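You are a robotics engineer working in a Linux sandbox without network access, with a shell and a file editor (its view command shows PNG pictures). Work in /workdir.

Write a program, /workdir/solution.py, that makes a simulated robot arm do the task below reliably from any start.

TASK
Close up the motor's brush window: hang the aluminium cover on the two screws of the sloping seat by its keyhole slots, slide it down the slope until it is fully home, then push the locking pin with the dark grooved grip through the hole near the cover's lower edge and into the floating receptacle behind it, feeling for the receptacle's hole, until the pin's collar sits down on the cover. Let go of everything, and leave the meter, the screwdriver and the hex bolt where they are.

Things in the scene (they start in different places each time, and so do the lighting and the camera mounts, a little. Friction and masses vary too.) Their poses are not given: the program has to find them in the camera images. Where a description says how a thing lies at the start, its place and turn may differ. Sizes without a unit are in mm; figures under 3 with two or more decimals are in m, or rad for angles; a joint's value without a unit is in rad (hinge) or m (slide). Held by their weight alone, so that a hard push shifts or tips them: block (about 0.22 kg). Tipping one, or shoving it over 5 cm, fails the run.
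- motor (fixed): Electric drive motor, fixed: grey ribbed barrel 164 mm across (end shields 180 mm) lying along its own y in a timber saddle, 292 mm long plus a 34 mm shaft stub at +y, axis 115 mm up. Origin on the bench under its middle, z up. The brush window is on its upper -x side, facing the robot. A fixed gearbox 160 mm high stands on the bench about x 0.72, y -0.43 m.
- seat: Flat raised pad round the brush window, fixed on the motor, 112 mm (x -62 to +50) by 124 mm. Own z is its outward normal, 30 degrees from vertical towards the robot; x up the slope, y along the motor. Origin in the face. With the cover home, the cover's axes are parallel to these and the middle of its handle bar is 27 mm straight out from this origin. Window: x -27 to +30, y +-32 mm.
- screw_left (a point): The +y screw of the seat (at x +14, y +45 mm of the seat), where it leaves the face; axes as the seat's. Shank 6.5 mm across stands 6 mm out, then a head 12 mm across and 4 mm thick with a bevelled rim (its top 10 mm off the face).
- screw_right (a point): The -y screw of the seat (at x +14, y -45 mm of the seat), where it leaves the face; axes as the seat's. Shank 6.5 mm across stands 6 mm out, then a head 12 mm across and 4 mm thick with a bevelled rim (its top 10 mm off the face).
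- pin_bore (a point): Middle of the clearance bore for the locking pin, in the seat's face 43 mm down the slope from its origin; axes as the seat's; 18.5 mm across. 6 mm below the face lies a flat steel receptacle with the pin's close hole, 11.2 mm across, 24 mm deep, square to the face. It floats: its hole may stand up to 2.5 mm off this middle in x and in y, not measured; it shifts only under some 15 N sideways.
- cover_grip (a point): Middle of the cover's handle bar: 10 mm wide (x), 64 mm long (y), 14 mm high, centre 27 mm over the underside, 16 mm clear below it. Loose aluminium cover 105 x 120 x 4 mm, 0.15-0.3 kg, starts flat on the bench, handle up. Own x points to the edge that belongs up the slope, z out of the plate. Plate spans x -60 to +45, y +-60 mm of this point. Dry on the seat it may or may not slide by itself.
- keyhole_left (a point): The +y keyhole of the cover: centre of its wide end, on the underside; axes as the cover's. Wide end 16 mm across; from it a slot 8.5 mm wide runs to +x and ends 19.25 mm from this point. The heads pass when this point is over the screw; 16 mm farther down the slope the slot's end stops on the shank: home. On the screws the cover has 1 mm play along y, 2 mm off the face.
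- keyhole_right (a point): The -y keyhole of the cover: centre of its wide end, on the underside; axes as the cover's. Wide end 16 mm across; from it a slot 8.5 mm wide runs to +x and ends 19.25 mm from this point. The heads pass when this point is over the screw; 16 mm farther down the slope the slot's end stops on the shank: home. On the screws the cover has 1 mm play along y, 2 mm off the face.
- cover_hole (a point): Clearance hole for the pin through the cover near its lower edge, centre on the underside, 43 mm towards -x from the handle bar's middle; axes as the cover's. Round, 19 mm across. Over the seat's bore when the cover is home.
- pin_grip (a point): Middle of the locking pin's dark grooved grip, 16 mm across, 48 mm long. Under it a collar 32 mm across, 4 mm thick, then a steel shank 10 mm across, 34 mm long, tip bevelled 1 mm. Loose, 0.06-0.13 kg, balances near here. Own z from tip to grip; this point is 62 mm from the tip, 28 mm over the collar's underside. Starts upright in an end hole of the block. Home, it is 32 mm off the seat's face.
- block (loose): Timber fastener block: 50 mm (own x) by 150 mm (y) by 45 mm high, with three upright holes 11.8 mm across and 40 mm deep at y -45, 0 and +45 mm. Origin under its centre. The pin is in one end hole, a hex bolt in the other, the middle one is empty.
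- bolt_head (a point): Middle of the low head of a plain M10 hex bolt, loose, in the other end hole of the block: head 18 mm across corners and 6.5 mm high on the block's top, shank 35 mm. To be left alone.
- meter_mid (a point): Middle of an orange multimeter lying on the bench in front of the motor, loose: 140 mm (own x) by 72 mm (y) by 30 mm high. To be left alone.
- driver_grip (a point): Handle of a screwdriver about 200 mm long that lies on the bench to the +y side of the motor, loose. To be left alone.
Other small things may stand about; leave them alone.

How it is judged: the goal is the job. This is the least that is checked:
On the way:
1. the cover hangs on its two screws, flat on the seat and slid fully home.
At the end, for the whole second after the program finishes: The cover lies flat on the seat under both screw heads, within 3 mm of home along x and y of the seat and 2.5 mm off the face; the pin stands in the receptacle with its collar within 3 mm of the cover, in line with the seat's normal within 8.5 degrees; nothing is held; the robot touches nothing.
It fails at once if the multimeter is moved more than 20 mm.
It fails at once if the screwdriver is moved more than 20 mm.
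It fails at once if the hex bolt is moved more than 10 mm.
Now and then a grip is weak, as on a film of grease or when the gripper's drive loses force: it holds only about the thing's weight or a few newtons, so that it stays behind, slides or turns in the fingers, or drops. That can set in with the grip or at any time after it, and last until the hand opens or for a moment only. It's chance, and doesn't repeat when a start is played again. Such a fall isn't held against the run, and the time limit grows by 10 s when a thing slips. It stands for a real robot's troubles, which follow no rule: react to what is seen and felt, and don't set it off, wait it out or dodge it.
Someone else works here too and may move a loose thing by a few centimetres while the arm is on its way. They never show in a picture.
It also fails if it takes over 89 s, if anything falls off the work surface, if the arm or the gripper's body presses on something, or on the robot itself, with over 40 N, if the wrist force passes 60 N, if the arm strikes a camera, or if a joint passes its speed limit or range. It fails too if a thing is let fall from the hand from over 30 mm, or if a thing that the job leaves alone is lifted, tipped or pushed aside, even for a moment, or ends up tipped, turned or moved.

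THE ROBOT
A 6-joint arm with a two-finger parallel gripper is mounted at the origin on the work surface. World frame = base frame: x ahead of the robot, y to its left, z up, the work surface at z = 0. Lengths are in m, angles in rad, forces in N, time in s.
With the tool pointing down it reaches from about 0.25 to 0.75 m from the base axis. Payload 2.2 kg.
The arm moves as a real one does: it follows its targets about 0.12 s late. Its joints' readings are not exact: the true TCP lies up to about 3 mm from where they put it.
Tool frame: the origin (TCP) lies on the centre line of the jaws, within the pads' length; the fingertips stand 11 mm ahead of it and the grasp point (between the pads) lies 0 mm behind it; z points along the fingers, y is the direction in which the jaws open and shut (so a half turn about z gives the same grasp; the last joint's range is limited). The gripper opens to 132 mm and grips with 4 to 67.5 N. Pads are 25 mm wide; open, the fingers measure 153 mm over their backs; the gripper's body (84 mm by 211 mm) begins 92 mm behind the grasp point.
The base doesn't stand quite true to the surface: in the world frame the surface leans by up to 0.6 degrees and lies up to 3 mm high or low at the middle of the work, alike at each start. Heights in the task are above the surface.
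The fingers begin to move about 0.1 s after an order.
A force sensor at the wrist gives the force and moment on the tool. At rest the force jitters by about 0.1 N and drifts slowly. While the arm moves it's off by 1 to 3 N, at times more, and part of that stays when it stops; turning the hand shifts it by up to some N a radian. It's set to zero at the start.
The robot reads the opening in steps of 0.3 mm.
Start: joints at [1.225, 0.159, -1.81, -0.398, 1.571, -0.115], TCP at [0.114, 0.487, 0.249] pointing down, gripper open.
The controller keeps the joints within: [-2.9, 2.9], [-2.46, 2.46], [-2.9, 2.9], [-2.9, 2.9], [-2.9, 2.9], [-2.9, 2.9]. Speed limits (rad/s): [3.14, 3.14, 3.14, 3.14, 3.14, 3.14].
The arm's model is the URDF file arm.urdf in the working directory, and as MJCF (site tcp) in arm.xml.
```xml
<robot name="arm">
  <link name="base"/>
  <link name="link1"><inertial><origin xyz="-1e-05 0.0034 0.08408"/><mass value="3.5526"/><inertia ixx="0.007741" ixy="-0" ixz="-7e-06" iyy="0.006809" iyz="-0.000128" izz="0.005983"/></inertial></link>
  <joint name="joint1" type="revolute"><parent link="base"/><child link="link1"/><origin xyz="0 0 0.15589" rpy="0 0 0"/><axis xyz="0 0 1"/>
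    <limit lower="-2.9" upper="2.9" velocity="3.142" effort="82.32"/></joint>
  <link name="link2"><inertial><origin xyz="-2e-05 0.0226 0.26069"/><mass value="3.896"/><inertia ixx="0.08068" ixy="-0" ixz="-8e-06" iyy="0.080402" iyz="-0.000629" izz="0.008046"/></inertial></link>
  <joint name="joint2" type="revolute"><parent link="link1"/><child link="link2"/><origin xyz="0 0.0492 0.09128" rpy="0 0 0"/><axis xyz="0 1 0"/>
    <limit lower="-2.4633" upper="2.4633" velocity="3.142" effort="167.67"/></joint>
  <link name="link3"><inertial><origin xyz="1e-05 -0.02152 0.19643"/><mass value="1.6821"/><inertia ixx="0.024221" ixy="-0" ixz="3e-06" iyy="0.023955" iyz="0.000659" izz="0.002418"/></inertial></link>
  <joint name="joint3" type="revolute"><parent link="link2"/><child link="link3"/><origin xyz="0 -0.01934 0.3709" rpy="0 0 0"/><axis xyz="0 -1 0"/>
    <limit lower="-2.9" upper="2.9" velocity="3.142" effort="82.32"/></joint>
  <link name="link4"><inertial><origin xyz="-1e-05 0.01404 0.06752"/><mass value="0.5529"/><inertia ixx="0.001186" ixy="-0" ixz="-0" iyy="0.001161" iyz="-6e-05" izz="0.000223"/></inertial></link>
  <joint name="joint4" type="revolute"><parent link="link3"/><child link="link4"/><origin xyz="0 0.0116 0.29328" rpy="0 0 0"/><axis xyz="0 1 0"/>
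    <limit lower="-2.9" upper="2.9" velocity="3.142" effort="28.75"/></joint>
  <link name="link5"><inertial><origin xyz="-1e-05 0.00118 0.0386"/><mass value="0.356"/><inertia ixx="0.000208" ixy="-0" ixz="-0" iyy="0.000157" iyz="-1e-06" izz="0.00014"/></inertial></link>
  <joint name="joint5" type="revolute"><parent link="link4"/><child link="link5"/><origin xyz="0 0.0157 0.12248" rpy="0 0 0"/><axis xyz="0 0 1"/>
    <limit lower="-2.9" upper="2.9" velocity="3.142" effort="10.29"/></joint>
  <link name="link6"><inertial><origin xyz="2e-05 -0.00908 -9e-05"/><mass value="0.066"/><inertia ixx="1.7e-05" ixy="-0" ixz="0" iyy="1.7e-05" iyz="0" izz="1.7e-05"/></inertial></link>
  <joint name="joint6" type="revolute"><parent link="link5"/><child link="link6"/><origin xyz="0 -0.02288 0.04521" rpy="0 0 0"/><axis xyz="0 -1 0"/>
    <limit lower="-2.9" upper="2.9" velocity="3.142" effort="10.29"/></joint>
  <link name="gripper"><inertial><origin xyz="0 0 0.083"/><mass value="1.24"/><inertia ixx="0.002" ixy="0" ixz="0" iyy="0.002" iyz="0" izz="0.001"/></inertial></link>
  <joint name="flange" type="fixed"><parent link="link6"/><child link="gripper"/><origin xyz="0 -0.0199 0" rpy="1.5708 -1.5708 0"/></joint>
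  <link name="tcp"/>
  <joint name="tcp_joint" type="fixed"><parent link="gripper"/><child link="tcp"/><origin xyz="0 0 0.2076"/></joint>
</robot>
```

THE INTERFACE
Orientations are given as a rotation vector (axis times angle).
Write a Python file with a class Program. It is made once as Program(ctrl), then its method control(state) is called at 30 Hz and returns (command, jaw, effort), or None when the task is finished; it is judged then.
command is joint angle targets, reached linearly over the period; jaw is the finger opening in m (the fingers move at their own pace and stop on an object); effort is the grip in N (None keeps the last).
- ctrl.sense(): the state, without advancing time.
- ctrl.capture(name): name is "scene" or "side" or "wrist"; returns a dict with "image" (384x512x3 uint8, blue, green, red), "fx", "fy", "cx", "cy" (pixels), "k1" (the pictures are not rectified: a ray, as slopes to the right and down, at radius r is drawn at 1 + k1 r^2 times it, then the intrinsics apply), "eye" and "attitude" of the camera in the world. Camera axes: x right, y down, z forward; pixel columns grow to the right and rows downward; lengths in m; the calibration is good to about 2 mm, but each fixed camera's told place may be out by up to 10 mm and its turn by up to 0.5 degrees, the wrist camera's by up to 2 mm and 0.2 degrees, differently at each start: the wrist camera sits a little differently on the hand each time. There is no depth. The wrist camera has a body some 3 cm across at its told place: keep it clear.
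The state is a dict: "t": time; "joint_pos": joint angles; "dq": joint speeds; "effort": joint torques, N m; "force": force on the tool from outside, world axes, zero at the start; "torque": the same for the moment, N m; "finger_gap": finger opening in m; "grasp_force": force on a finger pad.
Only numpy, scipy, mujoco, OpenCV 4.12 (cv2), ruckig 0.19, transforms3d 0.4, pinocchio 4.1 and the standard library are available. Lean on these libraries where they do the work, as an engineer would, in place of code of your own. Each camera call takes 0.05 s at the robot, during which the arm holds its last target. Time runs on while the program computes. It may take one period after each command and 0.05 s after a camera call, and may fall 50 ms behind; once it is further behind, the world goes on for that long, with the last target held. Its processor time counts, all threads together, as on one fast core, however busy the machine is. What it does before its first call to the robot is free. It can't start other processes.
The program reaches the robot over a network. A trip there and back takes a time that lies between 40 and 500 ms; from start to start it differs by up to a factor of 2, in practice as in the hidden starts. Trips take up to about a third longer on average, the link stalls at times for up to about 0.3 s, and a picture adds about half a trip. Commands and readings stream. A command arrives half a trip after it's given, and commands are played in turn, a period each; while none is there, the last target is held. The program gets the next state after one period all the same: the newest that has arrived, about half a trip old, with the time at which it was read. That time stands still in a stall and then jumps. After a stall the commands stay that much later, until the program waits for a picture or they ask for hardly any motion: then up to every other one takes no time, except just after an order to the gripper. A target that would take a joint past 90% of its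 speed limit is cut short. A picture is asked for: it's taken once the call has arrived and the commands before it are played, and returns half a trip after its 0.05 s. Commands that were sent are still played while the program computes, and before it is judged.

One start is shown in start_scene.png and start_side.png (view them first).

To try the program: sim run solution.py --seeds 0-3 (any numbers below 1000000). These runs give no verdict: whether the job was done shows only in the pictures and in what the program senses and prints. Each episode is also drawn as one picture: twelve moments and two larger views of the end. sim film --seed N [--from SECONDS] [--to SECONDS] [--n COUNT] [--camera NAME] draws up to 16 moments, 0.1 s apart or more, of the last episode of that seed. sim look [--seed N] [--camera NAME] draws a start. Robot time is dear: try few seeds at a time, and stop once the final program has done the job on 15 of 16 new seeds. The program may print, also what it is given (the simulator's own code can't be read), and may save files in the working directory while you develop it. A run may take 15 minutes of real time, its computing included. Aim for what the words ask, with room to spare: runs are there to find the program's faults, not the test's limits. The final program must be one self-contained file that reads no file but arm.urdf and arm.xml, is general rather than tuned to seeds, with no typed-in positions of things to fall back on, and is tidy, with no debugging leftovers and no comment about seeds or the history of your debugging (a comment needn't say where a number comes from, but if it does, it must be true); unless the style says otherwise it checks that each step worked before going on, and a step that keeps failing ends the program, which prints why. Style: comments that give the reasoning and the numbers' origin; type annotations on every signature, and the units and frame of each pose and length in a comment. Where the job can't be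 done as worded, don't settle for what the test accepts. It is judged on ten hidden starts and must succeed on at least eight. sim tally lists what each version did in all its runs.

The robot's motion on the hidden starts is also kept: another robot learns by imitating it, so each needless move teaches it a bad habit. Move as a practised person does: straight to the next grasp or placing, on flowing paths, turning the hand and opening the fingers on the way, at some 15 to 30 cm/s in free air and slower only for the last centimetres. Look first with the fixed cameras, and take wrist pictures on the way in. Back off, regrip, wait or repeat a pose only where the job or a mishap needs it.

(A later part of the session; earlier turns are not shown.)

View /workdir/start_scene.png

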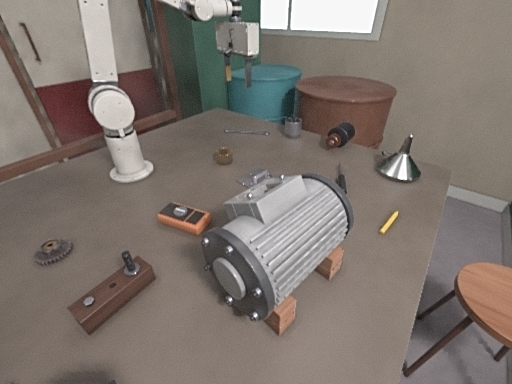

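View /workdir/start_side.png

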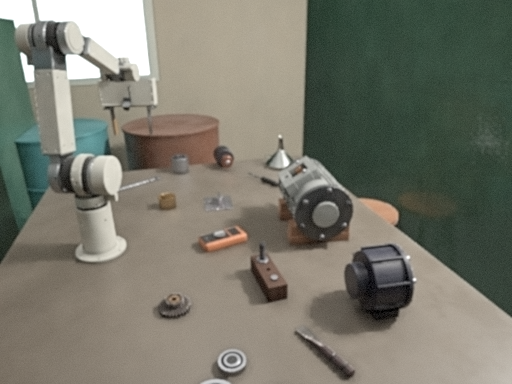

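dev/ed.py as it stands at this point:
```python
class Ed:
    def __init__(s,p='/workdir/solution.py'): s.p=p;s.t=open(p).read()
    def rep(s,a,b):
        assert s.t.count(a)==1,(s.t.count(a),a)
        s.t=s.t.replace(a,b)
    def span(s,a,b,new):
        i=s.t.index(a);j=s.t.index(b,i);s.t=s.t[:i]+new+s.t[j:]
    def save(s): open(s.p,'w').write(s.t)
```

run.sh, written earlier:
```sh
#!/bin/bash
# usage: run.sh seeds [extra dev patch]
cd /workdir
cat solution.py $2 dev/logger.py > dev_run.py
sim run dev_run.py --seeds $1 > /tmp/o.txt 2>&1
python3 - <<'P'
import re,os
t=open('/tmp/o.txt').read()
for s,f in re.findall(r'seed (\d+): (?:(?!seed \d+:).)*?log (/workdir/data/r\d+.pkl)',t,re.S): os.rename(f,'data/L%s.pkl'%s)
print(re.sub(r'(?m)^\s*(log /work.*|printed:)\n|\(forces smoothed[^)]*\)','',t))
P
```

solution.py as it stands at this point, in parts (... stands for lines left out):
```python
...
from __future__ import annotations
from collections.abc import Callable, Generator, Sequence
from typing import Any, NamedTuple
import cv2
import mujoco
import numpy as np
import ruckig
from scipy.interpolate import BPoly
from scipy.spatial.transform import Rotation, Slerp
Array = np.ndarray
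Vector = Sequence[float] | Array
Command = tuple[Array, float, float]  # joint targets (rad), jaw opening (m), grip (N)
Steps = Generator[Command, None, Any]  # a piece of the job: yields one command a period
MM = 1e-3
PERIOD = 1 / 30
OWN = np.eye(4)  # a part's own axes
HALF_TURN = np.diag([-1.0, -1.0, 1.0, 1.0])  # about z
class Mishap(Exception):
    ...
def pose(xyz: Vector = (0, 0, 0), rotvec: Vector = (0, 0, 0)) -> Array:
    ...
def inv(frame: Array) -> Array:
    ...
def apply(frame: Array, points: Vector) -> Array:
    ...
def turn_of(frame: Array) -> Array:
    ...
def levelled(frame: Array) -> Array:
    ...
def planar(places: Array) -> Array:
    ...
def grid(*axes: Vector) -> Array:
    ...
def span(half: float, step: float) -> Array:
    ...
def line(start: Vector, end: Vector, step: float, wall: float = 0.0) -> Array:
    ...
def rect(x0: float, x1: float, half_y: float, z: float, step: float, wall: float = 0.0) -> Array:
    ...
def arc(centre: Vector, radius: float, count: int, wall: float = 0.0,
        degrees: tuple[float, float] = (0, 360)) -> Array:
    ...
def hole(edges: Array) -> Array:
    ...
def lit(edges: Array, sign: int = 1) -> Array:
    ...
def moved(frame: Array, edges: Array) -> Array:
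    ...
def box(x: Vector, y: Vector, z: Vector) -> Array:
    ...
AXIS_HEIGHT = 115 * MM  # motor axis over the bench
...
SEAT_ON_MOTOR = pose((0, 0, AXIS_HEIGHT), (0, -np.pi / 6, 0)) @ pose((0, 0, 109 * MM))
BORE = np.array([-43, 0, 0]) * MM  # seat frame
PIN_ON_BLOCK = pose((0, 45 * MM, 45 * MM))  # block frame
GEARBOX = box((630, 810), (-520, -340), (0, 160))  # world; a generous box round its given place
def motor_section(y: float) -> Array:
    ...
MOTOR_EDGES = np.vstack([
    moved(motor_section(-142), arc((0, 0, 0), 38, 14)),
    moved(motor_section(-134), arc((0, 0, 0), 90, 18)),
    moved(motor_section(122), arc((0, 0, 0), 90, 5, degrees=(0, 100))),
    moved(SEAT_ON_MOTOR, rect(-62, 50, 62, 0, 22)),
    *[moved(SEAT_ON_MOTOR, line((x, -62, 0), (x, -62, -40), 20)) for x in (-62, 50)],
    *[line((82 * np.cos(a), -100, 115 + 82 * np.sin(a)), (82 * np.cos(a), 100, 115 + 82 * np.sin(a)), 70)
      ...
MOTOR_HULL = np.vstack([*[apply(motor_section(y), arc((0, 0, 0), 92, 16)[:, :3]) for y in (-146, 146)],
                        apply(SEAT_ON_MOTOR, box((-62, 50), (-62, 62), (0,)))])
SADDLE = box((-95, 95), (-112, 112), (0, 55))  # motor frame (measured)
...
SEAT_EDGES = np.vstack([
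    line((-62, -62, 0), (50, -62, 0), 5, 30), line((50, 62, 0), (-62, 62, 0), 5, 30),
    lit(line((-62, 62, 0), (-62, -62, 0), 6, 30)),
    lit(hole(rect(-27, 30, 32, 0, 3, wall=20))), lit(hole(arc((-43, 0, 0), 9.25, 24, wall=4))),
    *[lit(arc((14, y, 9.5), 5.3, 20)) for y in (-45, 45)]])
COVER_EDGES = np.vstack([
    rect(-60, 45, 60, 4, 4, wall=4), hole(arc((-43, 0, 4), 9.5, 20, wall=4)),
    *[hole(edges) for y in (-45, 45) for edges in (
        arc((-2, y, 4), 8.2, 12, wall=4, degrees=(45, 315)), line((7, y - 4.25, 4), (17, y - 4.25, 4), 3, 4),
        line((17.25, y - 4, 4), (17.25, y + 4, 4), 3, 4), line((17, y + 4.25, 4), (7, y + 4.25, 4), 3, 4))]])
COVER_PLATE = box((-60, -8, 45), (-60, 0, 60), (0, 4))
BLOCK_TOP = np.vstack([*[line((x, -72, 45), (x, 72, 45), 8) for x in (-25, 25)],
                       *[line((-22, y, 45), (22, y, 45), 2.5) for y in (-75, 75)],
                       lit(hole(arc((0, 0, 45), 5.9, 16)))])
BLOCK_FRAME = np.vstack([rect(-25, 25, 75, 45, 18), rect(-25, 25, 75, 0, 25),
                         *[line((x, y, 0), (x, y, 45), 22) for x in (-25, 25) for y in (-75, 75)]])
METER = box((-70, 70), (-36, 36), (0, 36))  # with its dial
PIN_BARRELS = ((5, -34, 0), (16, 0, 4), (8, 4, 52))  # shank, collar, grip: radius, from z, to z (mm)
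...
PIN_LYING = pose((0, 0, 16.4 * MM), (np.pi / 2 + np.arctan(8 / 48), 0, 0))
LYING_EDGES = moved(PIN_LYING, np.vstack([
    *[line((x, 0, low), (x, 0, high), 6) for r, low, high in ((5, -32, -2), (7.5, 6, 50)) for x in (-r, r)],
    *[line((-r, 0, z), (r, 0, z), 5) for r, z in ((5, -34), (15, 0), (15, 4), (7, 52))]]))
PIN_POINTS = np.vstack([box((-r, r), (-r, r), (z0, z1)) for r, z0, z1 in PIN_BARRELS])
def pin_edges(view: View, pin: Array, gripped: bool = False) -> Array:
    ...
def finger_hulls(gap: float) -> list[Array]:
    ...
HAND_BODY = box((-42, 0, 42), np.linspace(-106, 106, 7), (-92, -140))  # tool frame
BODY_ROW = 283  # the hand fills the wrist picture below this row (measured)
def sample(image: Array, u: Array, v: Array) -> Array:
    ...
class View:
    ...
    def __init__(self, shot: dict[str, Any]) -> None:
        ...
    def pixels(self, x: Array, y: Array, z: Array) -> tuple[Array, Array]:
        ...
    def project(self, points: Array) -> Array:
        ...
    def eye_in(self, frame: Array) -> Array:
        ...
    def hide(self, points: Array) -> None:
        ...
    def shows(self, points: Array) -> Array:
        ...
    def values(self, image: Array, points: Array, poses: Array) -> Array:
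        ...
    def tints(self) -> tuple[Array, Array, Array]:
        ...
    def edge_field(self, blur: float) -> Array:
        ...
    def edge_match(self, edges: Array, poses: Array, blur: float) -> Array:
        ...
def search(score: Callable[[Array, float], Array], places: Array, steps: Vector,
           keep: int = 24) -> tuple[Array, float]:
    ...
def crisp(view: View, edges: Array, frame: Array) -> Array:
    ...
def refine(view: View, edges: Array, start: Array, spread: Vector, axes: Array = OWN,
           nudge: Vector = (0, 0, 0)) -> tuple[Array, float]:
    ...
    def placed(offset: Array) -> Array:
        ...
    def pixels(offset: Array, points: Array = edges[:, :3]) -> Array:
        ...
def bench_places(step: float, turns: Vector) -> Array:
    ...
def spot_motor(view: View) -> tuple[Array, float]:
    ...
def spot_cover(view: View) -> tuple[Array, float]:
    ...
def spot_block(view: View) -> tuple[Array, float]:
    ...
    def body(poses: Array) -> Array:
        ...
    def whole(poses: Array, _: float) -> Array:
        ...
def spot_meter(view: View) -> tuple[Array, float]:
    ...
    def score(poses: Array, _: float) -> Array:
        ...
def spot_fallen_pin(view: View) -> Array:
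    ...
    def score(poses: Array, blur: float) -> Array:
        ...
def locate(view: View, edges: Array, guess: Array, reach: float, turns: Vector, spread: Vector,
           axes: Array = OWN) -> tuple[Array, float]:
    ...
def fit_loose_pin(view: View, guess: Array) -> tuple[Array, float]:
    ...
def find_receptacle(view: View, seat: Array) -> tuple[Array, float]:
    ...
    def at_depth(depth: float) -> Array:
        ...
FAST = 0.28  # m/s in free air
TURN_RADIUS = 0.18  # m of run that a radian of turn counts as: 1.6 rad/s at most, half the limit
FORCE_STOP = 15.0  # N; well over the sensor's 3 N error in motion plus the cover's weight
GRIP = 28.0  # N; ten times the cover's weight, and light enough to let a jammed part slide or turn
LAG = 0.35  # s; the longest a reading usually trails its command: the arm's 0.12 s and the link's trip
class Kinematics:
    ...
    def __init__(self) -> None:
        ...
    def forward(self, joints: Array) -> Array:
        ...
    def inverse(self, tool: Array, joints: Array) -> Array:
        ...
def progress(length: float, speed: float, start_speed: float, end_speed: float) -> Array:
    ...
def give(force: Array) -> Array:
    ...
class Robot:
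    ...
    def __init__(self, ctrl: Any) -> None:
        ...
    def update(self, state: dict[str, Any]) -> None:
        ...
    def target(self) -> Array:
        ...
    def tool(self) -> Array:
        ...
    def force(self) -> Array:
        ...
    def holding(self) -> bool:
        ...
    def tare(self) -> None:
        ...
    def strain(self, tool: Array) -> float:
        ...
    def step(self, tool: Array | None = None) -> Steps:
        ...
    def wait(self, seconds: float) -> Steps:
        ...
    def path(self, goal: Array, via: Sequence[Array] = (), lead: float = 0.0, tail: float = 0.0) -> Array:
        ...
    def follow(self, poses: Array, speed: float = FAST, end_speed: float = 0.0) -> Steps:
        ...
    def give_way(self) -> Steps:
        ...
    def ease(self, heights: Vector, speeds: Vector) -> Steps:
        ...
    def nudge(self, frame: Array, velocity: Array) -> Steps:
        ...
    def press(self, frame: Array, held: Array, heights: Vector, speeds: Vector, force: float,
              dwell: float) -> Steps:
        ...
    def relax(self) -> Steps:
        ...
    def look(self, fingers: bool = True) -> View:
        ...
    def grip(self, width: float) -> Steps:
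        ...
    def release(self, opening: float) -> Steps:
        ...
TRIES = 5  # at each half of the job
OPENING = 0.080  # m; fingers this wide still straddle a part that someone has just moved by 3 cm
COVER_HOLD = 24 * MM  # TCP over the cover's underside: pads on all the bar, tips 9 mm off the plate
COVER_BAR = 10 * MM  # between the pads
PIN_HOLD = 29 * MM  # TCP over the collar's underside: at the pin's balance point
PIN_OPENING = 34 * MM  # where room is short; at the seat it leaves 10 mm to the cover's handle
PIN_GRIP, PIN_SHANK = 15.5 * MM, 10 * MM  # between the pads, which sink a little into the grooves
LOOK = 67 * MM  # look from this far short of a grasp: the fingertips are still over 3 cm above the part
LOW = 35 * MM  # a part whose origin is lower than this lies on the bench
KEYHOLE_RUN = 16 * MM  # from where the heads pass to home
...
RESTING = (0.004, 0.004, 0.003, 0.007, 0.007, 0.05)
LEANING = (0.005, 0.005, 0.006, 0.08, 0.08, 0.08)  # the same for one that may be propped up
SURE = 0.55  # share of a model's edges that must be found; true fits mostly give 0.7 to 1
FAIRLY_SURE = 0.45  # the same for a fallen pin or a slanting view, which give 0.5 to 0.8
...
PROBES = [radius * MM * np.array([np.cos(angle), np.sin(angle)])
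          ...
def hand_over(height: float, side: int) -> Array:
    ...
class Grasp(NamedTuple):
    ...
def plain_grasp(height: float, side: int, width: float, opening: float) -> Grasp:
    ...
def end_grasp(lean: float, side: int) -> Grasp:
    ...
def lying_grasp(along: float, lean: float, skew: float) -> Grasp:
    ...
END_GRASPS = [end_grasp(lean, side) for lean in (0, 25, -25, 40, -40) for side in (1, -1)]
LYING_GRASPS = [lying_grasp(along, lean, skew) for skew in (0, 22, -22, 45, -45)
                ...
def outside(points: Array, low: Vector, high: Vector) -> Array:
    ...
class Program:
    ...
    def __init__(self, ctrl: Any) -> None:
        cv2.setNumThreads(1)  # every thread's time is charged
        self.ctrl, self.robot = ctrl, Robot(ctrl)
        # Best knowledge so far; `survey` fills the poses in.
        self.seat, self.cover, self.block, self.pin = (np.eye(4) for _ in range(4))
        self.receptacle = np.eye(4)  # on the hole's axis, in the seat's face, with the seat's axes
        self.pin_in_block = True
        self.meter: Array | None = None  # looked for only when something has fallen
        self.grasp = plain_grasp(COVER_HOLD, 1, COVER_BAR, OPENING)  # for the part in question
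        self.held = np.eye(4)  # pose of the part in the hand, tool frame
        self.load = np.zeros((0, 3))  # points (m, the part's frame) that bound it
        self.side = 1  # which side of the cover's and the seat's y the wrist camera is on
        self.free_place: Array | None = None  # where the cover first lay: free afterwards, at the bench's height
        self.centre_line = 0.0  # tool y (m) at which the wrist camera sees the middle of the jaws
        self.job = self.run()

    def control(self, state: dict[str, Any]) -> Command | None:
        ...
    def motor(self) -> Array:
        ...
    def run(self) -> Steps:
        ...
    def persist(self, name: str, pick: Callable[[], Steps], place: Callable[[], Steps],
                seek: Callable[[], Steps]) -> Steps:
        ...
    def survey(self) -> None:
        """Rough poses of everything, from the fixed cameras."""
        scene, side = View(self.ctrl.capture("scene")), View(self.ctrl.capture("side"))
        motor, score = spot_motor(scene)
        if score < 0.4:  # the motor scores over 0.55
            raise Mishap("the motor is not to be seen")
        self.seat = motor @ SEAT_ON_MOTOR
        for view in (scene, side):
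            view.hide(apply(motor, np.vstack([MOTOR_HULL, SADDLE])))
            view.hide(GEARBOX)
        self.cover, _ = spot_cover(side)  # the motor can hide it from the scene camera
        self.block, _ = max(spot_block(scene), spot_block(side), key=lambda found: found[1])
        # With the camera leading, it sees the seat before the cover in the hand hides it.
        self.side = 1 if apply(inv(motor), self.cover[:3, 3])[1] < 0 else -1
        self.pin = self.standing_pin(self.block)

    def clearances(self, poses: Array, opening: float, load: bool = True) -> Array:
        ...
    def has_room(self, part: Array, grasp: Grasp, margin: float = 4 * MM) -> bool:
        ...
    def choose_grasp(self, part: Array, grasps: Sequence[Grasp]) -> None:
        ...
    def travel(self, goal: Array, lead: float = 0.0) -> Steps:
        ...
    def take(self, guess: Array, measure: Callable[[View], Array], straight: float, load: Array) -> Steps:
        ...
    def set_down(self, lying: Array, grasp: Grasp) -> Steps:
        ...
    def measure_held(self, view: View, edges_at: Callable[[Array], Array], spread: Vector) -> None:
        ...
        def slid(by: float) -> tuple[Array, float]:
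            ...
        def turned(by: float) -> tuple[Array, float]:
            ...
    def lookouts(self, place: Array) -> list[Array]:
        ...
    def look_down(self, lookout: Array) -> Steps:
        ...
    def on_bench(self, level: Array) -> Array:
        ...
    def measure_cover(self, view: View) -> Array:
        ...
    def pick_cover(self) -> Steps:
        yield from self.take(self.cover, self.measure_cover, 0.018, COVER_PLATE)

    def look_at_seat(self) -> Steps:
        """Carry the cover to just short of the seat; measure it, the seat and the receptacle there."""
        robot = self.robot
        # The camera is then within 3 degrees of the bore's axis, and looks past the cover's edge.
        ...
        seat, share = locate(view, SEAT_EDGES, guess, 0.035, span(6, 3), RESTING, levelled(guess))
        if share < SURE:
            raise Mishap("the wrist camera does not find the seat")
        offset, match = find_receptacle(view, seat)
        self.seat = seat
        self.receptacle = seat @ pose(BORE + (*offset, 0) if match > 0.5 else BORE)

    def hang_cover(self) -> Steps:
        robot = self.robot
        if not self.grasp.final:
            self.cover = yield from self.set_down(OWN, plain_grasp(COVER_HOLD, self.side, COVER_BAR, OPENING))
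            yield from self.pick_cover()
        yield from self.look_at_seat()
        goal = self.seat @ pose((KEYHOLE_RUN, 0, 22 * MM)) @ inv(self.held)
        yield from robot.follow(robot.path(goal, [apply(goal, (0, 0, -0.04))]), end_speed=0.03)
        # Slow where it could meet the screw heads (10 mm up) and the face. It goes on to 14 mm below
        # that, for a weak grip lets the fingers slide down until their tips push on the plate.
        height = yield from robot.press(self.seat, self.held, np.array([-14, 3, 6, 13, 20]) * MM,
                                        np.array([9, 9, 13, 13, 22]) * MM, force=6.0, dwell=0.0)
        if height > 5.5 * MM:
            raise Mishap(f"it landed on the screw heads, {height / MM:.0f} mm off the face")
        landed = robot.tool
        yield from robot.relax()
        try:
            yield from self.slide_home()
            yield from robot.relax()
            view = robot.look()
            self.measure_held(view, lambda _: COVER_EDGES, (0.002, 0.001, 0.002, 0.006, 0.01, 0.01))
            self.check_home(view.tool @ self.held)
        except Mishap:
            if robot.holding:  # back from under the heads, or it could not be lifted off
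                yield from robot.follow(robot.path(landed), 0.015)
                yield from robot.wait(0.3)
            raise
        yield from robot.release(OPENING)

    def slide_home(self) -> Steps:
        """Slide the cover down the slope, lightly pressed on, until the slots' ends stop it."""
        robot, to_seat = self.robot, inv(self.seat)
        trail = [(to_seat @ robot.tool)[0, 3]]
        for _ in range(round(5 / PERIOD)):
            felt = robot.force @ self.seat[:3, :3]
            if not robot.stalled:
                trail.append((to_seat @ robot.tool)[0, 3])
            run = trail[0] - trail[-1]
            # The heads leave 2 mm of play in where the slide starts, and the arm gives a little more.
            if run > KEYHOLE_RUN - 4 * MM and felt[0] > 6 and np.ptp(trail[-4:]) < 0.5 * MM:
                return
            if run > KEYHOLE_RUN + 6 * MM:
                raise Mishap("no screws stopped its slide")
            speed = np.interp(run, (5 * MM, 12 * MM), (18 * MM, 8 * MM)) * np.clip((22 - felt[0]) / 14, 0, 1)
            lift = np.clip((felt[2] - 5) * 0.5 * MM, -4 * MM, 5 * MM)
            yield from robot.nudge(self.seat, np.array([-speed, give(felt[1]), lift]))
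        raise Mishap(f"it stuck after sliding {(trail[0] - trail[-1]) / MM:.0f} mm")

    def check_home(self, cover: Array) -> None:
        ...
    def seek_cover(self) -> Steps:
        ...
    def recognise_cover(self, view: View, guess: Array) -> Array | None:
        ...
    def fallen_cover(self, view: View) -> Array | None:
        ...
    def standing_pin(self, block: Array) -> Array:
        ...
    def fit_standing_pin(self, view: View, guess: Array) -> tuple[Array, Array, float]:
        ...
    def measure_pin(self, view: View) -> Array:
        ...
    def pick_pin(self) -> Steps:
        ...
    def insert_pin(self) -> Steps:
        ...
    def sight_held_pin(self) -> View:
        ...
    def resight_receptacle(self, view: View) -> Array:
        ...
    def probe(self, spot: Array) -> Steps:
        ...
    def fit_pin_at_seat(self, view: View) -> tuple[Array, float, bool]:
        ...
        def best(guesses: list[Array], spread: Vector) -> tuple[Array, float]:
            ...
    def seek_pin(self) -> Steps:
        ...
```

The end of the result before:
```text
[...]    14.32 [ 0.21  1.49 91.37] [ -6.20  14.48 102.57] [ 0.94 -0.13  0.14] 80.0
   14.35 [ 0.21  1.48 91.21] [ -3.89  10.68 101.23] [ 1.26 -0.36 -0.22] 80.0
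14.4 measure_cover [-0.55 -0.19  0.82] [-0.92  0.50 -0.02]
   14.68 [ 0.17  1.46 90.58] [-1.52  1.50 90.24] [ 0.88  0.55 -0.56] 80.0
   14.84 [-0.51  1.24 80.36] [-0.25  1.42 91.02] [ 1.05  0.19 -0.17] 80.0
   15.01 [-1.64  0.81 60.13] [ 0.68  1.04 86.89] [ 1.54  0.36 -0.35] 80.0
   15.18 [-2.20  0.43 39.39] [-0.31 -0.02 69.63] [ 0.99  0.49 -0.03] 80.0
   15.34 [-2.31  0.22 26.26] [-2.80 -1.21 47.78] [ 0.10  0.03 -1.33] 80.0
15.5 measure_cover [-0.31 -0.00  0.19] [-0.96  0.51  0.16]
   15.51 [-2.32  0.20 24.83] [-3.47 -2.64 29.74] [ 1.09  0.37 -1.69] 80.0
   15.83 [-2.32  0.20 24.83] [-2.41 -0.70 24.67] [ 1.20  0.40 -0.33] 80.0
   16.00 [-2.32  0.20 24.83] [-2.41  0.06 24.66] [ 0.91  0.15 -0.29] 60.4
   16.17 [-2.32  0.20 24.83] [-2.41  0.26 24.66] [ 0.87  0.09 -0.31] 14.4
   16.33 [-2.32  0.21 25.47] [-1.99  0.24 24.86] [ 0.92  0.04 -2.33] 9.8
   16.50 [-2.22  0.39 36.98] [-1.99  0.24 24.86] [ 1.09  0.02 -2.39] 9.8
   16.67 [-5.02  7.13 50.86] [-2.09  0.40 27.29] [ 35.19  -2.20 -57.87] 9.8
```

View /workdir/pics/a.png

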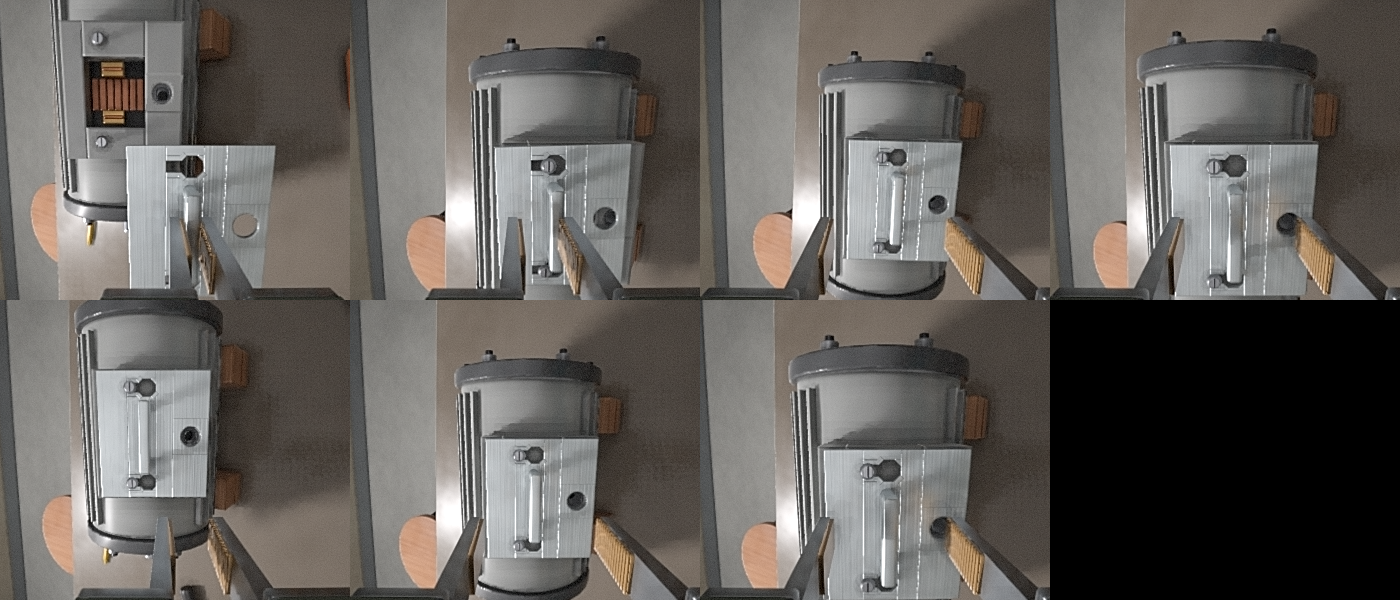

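```bash
cd /workdir/dev && cat > e11.py <<'E'
from ed import Ed
e=Ed()
e.rep('''        yield from self.take(self.cover, self.measure_cover, 0.018, COVER_PLATE)
''','''        yield from self.take(self.cover, self.measure_cover, 0.018, COVER_PLATE)
        # If it fell onto its screws it is caught under their heads, and must not be lifted.
        offset = inv(self.seat) @ self.cover
        self.on_screws = (outside(offset[:3, 3], (-4, -4, -5), (20, 4, 5)) < 0
                          and np.linalg.norm(turn_of(offset)) < 0.08)
''')
e.rep('''        self.pin_in_block = True
''','''        self.on_screws, self.pin_in_block = False, True
''')
e.span("    def hang_cover(self","    def slide_home",'''    def sight_held_cover(self) -> Array:
        """Update the pose in the hand of the cover on the seat from a new picture; returns its pose."""
        view = self.robot.look()
        self.measure_held(view, lambda _: COVER_EDGES, (0.002, 0.001, 0.002, 0.006, 0.01, 0.01))
        return view.tool @ self.held

    def land_cover(self) -> Steps:
        """Lower the cover onto the seat with the keyholes' wide ends over the screws."""
        robot = self.robot
        goal = self.seat @ pose((KEYHOLE_RUN, 0, 22 * MM)) @ inv(self.held)
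        yield from robot.follow(robot.path(goal, [apply(goal, (0, 0, -0.04))]), end_speed=0.03)
        # Slow where it could meet the screw heads (10 mm up) and the face. It goes on to 14 mm below
        # that, for a weak grip lets the fingers slide down until their tips push on the plate.
        height = yield from robot.press(self.seat, self.held, np.array([-14, 3, 6, 13, 20]) * MM,
                                        np.array([9, 9, 13, 13, 22]) * MM, force=6.0, dwell=0.0)
        yield from robot.relax()
        if height > 5.5 * MM:  # on the heads, unless it has slid down the fingers
            height = (inv(self.seat) @ self.sight_held_cover())[2, 3]
        if height > 5.5 * MM:
            raise Mishap(f"it landed on the screw heads, {height / MM:.0f} mm off the face")

    def hang_cover(self) -> Steps:
        robot = self.robot
        if not self.grasp.final:
            self.cover = yield from self.set_down(OWN, plain_grasp(COVER_HOLD, self.side, COVER_BAR, OPENING))
            yield from self.pick_cover()
        if self.on_screws:
            to_go = (inv(self.seat) @ self.cover)[0, 3]
        else:
            to_go = KEYHOLE_RUN
            yield from self.look_at_seat()
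            yield from self.land_cover()
        unhooked = pose(self.seat[:3, 0] * (KEYHOLE_RUN - to_go)) @ robot.tool
        try:
            yield from self.slide_home(to_go)
            yield from robot.relax()
            self.check_home(self.sight_held_cover())
        except Mishap:
            if robot.holding:  # back from under the heads, so that it can be lifted off
                yield from robot.follow(robot.path(unhooked), 0.015)
                yield from robot.wait(0.3)
                self.on_screws = False
            raise
        yield from robot.release(OPENING)

''')
e.rep('''    def slide_home(self) -> Steps:
        """Slide the cover down the slope, lightly pressed on, until the slots' ends stop it."""
        robot, to_seat = self.robot, inv(self.seat)
        trail = [(to_seat @ robot.tool)[0, 3]]
''','''    def slide_home(self, to_go: float) -> Steps:
        """Slide the cover down the slope, lightly pressed on, until the slots' ends stop it about `to_go` (m) on."""
        robot, to_seat = self.robot, inv(self.seat)
        trail = [(to_seat @ robot.tool)[0, 3]]
''')
e.span("            run = trail[0] - trail[-1]\n","            lift = ",'''            left = to_go - (trail[0] - trail[-1])
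            # The heads leave 2 mm of play in where the slide starts, and the arm gives a little more.
            if left < 4 * MM and felt[0] > 6 and np.ptp(trail[-4:]) < 0.5 * MM:
                return
            if left < -6 * MM:
                raise Mishap("no screws stopped its slide")
            speed = np.interp(left, (4 * MM, 11 * MM), (8 * MM, 18 * MM)) * np.clip((22 - felt[0]) / 14, 0, 1)
''')
e.rep('''        self.seat = motor @ SEAT_ON_MOTOR
''','''        self.seat = motor @ SEAT_ON_MOTOR
        self.receptacle = self.seat @ pose(BORE)
''')
e.save()
E
python3 e11.py; cd /workdir; r(){ echo "[\"$1\",$2]" > dev/fault.json; dev/run.sh $3 dev/spyf.py; }; r cover 3.0 34; r cover 3.4 35
```

```text
seed 34: ran (27.57 s, 0.24 s of it while the program computed)
  peaks : {'wrist_N': 25.33, 'joint_speed': 0.35}
    8.9 s, cover: it landed on the screw heads, 22 mm off the face
    9.4 s, cover: it slipped out of the fingers
    Done: the cover is home and the pin is seated.
    @3.5 cover 442.6 342.7 1.7 [0.98] | @4.6 cover 442.5 343.1 1.9 [0.91] | held -0.4 -2.0 23.7 t-0.1 [0.89] | rec -1.2 0.8 m0.91 | @7.3 seat z211.2 [0.67] | @8.9 press h20.6 xy 16.8 -1.1 F 1.4 1.9 4.0 | held -0.6 -3.1 22.2 t-0.2 [0.68] | @10.7 cover 624.4 40.9 211.7 [0.00 0.89 0.92] | @11.8 cover 624.8 41.1 211.5 [0.90] | @13.1 slid -0.4 0.1 0.8 F 6.6 -0.3 -3.5 | held -0.1 -2.2 24.2 t0.1 [0.96] | home -0.2 0.1 1.3 | @15.6 pin 470.7 -240.3 47.0 [0.89 0.80 0.92] | @16.7 pin 471.1 -240.0 46.5 [0.84 0.67 0.95] | held -0.2 -1.7 29.3 t0.0 [0.80] | @24.9 press h3.3 xy 1.7 -0.1 F -8.6 0.9 22.0 | final True -2.5 0.2 4.0 lean -0.4 -5.6 [0.59 0.76] []
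seed 34 drawn, picture: /workdir/pics/film_66_34.png
1 run

seed 35: ran (30.84 s, 0.44 s of it while the program computed)
  peaks : {'wrist_N': 52.68, 'joint_speed': 0.54}; upsets: ['cover was moved 22 mm at 2.1 s']
    9.7 s, cover: it landed on the screw heads, 13 mm off the face
    10.7 s, cover: it slipped out of the fingers
    Done: the cover is home and the pin is seated.
    @3.7 cover 460.4 192.2 0.2 [0.98] | @4.8 cover 460.4 192.2 0.5 [0.94] | held -0.0 -0.7 24.0 t-0.1 [0.97] | rec -2.0 1.5 m0.87 | @7.5 seat z209.4 [0.78] | @9.7 press h13.9 xy 16.3 -0.7 F -1.4 -0.9 4.6 | held -2.2 -1.0 24.5 t-0.0 [0.66] | @14.0 cover 646.1 36.9 209.3 [0.00 0.78 0.94 0.95] | @15.1 cover 646.3 36.9 209.1 [0.76 0.38] | @16.6 slid -1.1 -0.6 0.3 F 6.4 -0.6 -1.6 | held 0.1 -1.3 24.4 t0.0 [0.96] | home -0.6 -0.5 0.3 | @19.0 pin 509.6 -208.9 45.5 [0.84 0.88 0.97] | @20.1 pin 509.6 -209.0 45.5 [0.77 0.66 0.86] | held 0.2 -0.6 29.0 t0.0 [0.89] | @28.1 press h3.5 xy 1.1 -0.3 F -12.1 3.5 24.3 | final True -3.4 0.8 4.0 lean 0.1 -5.1 [0.44 0.72] []
seed 35 drawn, picture: /workdir/pics/film_67_35.png
1 run
```

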